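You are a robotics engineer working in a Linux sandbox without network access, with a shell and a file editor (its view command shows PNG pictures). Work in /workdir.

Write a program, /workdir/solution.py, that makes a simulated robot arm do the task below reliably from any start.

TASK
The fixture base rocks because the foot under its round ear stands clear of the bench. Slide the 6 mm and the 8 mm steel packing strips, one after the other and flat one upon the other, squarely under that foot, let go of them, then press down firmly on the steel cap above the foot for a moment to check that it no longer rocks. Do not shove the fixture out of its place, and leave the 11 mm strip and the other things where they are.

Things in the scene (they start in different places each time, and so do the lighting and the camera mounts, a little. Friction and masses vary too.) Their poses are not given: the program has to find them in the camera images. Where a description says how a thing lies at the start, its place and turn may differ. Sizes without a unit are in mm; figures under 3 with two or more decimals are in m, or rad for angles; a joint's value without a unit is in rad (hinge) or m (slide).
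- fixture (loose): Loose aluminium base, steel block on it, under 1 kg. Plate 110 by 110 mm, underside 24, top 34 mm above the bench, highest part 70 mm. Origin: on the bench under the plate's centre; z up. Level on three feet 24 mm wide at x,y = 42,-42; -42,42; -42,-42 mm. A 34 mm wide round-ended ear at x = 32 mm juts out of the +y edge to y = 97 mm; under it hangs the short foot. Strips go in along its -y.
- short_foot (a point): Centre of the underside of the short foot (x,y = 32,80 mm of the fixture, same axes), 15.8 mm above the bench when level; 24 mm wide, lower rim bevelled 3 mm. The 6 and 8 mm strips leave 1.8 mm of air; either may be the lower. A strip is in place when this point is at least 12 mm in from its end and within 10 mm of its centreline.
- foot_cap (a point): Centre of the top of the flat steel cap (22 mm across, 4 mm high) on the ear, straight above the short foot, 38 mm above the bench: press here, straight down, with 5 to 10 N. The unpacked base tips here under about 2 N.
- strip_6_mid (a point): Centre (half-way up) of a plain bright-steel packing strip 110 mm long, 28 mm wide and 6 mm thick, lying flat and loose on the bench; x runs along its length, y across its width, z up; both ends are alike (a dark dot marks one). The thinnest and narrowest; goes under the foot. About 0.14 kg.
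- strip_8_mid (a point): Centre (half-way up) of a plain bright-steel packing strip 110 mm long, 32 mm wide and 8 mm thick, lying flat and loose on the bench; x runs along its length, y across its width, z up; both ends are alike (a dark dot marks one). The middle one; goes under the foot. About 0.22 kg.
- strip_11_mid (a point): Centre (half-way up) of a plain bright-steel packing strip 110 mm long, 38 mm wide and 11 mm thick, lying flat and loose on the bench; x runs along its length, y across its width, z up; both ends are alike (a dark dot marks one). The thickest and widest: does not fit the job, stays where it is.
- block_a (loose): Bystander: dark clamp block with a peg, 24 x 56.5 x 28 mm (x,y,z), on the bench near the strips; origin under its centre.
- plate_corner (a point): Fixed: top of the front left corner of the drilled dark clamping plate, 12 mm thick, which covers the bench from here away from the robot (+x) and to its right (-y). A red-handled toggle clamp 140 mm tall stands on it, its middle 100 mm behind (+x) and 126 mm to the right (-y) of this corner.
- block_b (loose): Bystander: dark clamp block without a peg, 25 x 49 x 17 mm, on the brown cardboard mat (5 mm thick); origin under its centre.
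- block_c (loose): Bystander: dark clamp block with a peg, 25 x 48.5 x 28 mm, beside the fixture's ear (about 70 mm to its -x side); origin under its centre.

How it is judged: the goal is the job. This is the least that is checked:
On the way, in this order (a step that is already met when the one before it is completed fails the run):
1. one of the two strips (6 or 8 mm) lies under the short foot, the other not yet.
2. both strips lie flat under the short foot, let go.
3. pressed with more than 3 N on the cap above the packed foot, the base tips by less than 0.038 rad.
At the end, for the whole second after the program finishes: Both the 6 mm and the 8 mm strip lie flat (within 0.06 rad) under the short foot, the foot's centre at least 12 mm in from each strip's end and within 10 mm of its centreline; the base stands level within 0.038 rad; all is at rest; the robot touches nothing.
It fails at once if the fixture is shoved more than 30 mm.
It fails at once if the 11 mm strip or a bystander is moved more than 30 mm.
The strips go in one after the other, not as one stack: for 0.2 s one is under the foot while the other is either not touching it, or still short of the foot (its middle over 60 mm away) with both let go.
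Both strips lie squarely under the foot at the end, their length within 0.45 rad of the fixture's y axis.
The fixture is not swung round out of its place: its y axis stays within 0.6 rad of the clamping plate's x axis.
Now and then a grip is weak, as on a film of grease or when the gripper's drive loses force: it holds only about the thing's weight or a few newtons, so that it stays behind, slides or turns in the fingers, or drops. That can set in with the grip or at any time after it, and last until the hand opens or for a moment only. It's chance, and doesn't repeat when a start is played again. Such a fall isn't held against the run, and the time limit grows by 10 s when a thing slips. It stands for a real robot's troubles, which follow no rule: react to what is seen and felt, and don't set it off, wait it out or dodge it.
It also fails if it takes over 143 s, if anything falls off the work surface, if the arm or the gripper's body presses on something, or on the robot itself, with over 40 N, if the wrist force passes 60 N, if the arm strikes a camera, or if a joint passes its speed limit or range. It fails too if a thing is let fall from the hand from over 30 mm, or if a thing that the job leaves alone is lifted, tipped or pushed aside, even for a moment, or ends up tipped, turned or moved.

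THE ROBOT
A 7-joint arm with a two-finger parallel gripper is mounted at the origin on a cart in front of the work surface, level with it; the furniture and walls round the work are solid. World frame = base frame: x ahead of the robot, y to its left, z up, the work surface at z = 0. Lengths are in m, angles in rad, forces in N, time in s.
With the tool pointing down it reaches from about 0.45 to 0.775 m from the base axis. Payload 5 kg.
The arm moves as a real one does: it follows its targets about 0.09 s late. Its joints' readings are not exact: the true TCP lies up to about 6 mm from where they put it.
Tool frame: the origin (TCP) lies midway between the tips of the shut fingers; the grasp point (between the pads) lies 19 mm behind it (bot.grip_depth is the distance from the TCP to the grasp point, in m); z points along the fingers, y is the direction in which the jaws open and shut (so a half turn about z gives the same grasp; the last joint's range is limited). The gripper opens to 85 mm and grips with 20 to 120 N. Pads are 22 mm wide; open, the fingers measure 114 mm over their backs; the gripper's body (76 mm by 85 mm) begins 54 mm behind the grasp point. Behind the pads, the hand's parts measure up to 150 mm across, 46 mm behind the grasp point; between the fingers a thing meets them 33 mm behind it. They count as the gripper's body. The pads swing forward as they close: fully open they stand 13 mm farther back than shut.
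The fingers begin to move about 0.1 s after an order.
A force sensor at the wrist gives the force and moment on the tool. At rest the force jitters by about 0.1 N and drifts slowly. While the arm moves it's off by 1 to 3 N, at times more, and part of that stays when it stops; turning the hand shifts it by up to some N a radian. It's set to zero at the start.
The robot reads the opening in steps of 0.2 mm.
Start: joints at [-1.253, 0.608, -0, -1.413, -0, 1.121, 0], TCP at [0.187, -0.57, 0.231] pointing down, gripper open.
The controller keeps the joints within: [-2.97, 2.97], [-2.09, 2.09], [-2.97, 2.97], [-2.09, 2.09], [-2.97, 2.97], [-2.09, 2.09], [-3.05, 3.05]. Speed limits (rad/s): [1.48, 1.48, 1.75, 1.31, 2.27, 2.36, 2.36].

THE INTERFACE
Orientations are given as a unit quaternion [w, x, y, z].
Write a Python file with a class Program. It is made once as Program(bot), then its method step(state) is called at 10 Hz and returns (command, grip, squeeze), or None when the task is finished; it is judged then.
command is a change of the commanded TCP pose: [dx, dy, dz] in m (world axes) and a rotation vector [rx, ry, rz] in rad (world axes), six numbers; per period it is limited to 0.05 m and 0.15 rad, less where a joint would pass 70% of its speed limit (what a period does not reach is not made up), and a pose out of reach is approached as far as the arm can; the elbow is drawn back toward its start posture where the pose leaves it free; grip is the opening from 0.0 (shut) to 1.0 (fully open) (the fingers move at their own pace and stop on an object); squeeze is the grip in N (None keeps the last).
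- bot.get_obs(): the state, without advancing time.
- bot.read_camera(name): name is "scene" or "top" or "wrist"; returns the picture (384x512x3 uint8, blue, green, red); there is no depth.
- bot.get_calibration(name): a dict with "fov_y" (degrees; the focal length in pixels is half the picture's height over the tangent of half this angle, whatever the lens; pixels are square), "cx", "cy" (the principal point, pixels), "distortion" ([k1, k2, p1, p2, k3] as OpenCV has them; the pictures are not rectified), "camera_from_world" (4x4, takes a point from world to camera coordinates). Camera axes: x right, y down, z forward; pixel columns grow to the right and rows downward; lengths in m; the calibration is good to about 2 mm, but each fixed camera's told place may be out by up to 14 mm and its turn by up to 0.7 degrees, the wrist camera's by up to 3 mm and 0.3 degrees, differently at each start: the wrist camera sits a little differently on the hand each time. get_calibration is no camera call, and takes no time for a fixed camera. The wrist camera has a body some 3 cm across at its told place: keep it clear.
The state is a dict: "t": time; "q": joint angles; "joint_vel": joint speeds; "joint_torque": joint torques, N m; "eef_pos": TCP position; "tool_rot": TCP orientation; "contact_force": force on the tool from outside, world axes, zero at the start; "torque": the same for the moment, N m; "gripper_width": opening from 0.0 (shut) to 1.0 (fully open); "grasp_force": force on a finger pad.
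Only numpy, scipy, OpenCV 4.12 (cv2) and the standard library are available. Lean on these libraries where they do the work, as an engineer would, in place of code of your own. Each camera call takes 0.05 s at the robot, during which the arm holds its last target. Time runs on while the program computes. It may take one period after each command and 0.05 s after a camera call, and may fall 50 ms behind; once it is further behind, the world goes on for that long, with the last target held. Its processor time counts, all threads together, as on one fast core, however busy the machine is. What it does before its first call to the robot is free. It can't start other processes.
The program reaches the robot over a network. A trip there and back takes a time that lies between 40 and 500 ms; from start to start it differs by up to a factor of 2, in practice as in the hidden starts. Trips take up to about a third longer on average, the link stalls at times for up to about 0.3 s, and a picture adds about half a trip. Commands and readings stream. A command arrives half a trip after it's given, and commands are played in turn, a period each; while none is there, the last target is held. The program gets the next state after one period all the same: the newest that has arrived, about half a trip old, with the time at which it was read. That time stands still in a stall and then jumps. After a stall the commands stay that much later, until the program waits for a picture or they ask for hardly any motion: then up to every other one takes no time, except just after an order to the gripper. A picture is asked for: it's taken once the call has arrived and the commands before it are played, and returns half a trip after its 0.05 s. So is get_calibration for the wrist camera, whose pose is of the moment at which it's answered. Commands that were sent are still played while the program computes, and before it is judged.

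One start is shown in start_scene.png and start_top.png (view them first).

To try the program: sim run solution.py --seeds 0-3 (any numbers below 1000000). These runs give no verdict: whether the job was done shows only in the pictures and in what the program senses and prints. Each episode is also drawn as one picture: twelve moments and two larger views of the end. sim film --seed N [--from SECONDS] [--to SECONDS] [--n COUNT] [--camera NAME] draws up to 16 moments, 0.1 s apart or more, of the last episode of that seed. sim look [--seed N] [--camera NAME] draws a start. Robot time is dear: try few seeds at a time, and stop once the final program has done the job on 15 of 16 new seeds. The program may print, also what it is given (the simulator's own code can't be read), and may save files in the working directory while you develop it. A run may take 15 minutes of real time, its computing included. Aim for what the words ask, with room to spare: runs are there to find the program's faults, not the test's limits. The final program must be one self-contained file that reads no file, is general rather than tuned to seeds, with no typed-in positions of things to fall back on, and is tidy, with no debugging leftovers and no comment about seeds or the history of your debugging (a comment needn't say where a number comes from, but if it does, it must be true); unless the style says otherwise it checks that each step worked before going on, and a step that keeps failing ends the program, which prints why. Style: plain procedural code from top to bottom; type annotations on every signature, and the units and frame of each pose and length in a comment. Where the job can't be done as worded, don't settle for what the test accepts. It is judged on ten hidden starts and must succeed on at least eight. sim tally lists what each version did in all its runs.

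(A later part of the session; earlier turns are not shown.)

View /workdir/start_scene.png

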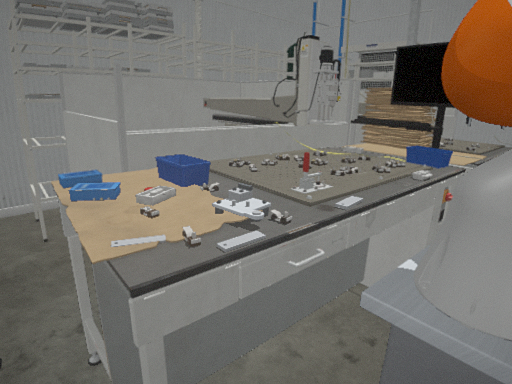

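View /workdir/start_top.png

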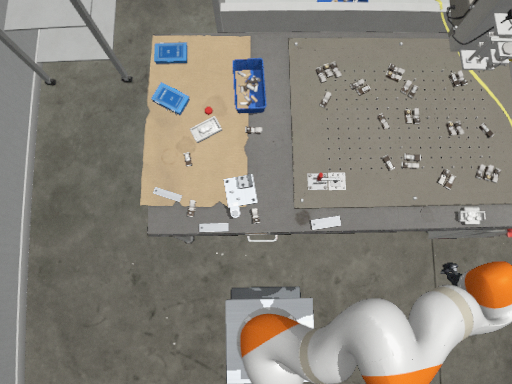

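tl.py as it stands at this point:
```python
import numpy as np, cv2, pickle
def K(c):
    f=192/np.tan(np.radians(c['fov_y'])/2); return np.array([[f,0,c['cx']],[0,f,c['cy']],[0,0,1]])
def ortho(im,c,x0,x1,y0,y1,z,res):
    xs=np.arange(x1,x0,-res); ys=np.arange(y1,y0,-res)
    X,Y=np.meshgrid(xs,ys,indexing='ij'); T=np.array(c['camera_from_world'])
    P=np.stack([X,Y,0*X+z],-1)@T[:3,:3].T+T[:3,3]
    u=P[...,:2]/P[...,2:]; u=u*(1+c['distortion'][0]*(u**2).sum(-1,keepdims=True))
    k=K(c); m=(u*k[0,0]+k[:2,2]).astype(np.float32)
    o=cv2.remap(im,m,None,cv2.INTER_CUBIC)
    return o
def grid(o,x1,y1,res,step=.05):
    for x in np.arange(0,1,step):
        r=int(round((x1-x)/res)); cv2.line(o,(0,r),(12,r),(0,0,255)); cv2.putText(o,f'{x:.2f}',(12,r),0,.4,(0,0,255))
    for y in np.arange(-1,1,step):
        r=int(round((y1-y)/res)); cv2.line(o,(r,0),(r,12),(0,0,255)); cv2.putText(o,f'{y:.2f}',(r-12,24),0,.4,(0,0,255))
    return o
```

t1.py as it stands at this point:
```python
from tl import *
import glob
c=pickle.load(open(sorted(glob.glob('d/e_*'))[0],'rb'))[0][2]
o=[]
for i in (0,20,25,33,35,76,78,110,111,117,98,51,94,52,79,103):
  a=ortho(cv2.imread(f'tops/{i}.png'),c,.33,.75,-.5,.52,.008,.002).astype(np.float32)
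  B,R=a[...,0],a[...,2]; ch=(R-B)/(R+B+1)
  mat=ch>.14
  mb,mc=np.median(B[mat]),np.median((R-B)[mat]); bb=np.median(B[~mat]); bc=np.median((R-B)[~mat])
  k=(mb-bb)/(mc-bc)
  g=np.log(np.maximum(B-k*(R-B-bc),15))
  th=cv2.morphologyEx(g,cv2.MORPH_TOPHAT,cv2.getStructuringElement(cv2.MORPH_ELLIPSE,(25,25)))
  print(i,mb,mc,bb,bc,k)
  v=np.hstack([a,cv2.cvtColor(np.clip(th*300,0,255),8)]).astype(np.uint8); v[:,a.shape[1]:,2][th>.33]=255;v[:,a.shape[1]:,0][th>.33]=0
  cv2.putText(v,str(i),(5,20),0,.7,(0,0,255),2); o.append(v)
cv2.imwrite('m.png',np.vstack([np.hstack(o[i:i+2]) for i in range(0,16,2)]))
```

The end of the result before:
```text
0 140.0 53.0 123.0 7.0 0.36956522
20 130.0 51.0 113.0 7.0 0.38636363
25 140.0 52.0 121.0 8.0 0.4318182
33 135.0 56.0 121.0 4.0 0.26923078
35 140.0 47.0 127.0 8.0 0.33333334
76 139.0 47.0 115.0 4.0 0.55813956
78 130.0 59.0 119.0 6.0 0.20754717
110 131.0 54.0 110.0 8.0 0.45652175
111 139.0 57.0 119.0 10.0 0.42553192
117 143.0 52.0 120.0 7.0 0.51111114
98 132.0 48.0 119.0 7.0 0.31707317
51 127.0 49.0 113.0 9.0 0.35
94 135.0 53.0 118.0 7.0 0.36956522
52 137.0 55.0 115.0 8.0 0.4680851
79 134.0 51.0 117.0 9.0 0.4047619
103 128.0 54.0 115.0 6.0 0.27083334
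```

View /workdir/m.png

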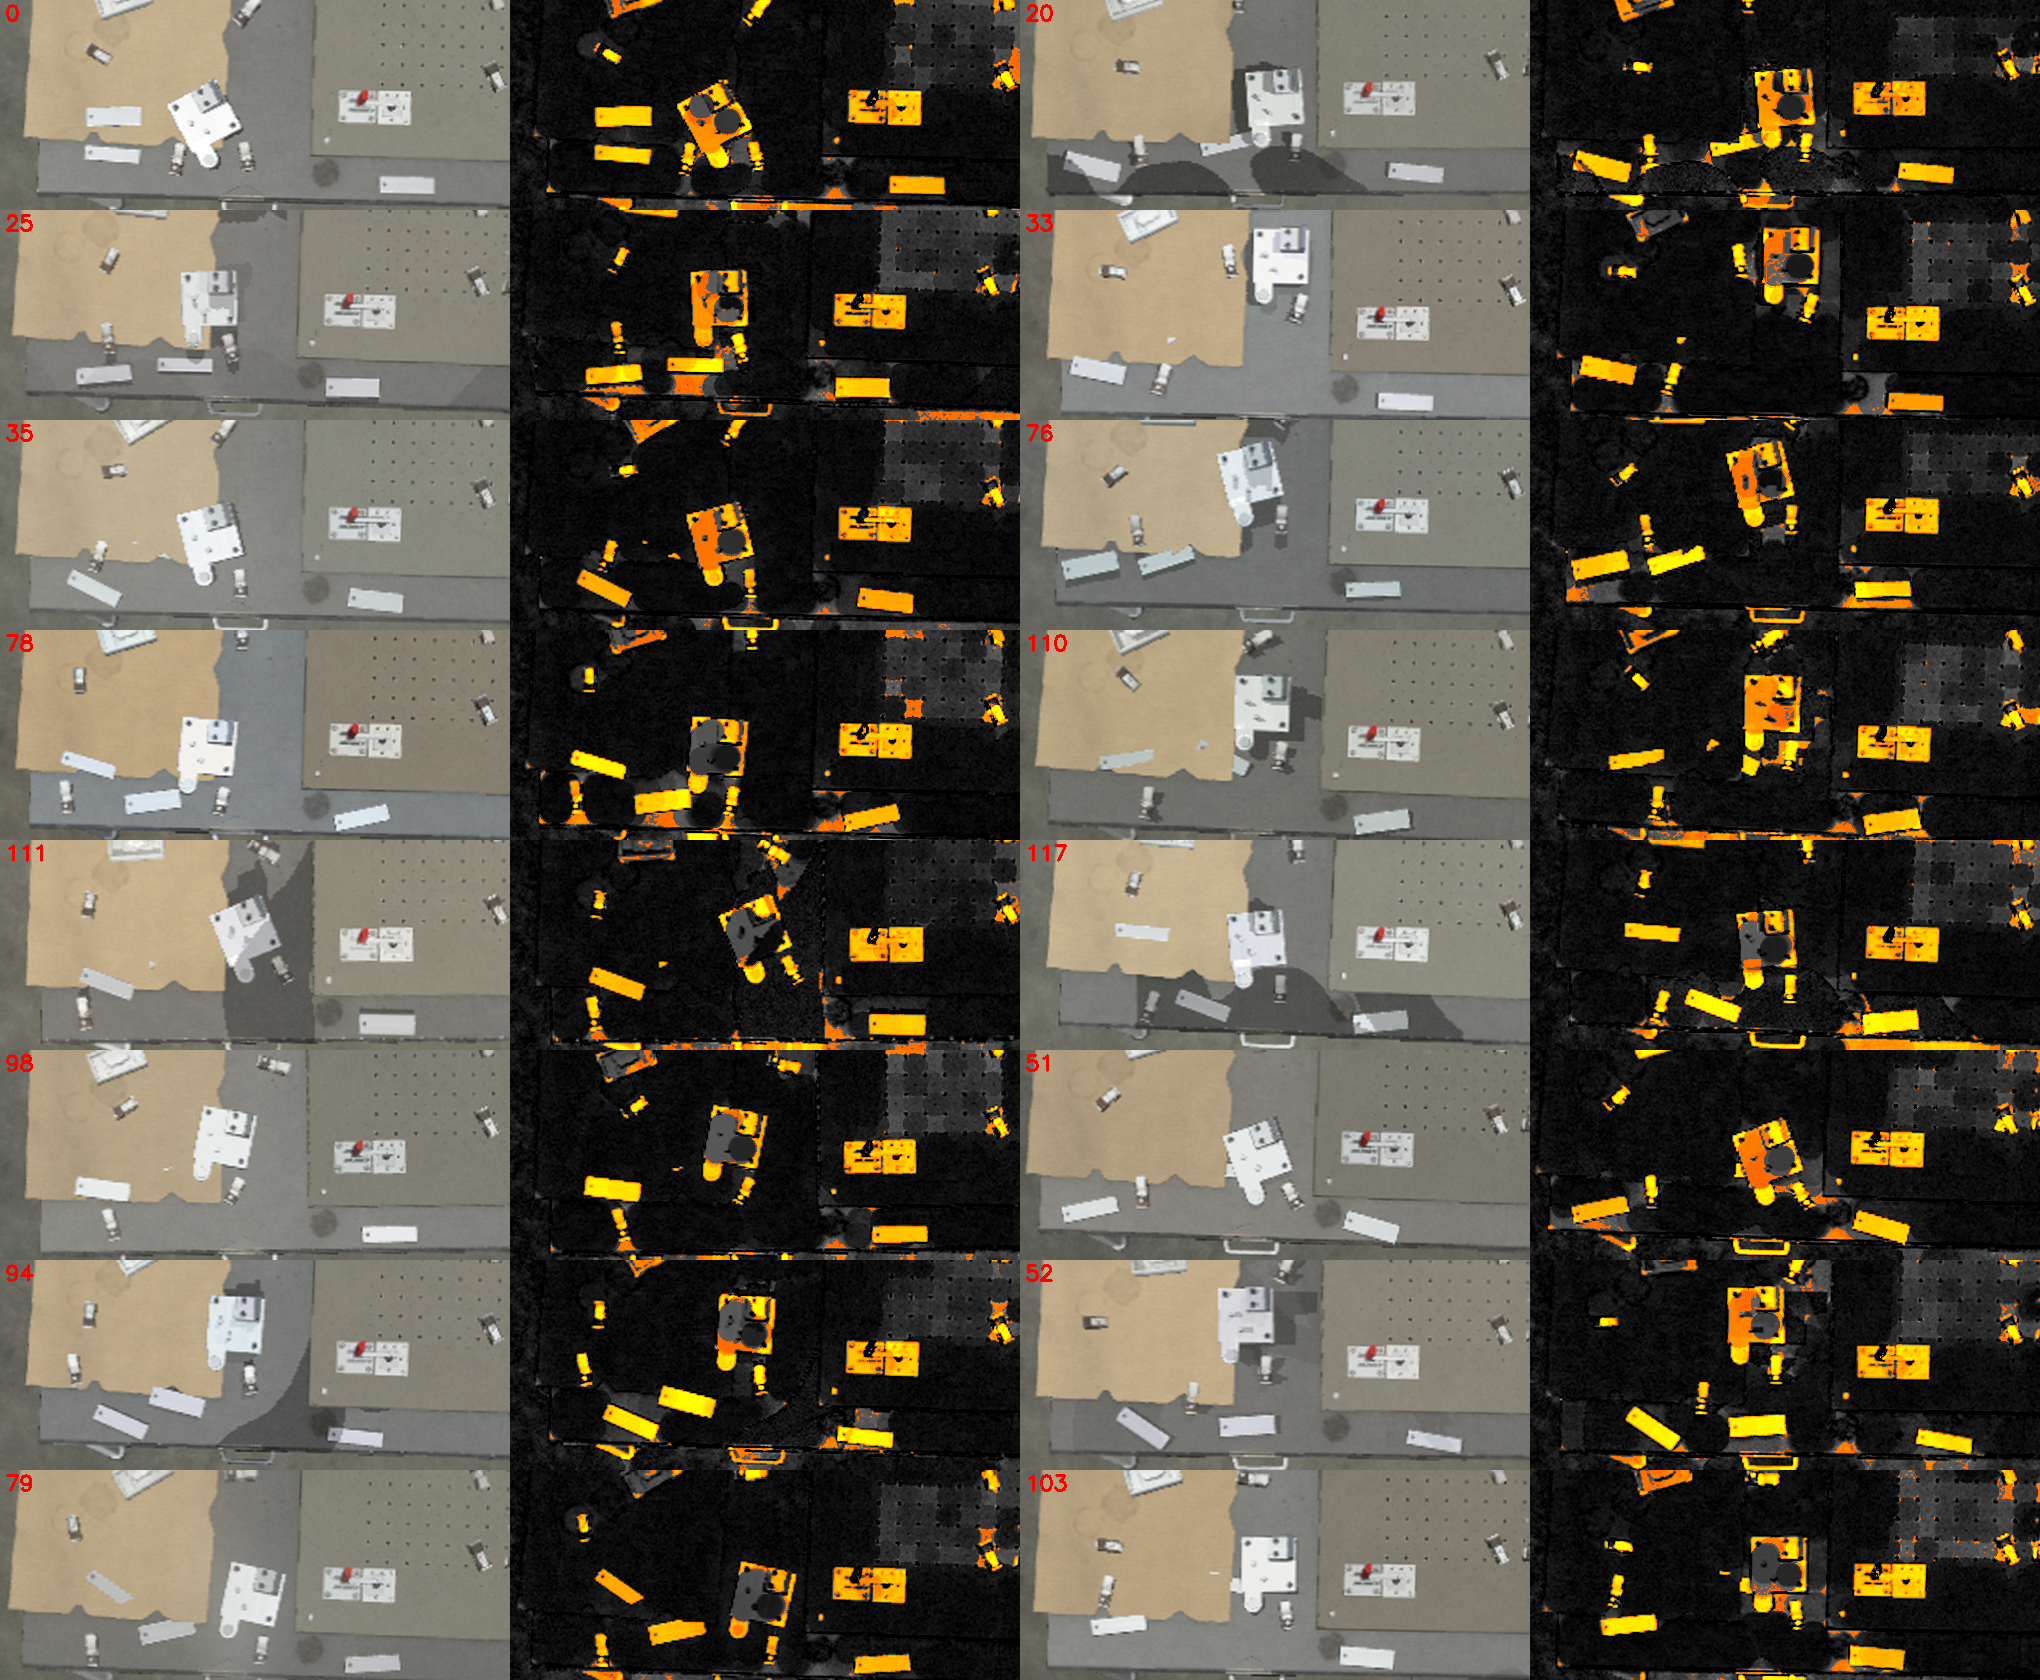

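```bash
cd /workdir; cat > t1.py <<'E'
from tl import *
import glob
c=pickle.load(open(sorted(glob.glob('d/e_*'))[0],'rb'))[0][2]
o=[];crops=[]
for i in (0,20,25,33,35,76,78,110,111,117,98,51,94,52,79,103,7,21,60,63,77,99,107,118):
  a=ortho(cv2.imread(f'tops/{i}.png'),c,.33,.75,-.5,.52,.008,.002).astype(np.float32)
  B,R=a[...,0],a[...,2]; ch=(R-B)/(R+B+1)
  mat=ch>.14
  mb,mc=np.median(B[mat]),np.median((R-B)[mat]); bb=np.median(B[~mat]); bc=np.median((R-B)[~mat])
  k=(mb-bb)/(mc-bc)
  g=np.clip(B-k*np.maximum(R-B-bc,0),0,255).astype(np.uint8)
  bg=np.minimum(cv2.medianBlur(g,61),bb)
  th=g/bg
  S=(g>1.25*bb)|((th>1.5)&(bg<.7*bb))
  v=np.hstack([a,cv2.cvtColor(g,8)]).astype(np.uint8); v[:,a.shape[1]:,2][S]=255;v[:,a.shape[1]:,0][S]=0
  cv2.putText(v,str(i),(5,20),0,.7,(0,0,255),2); o.append(v)
  n,lab,st,ce=cv2.connectedComponentsWithStats(cv2.dilate(S.astype(np.uint8),np.ones((3,3))))
  for j in range(1,n):
    if 40<st[j,4]<520 and 50<ce[j,1]<185 and ce[j,0]<290: crops.append(cv2.resize(cv2.getRectSubPix(a,(44,44),tuple(ce[j])).astype(np.uint8),None,fx=4,fy=4,interpolation=cv2.INTER_CUBIC))
cv2.imwrite('m.png',np.vstack([np.hstack(o[i:i+2]) for i in range(0,16,2)]))
while len(crops)%10: crops.append(crops[0]*0)
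cv2.imwrite('m0.png',np.vstack([np.hstack(crops[i:i+10]) for i in range(0,len(crops),10)]))
E
python3 t1.py
```

View /workdir/m.png

View /workdir/m0.png

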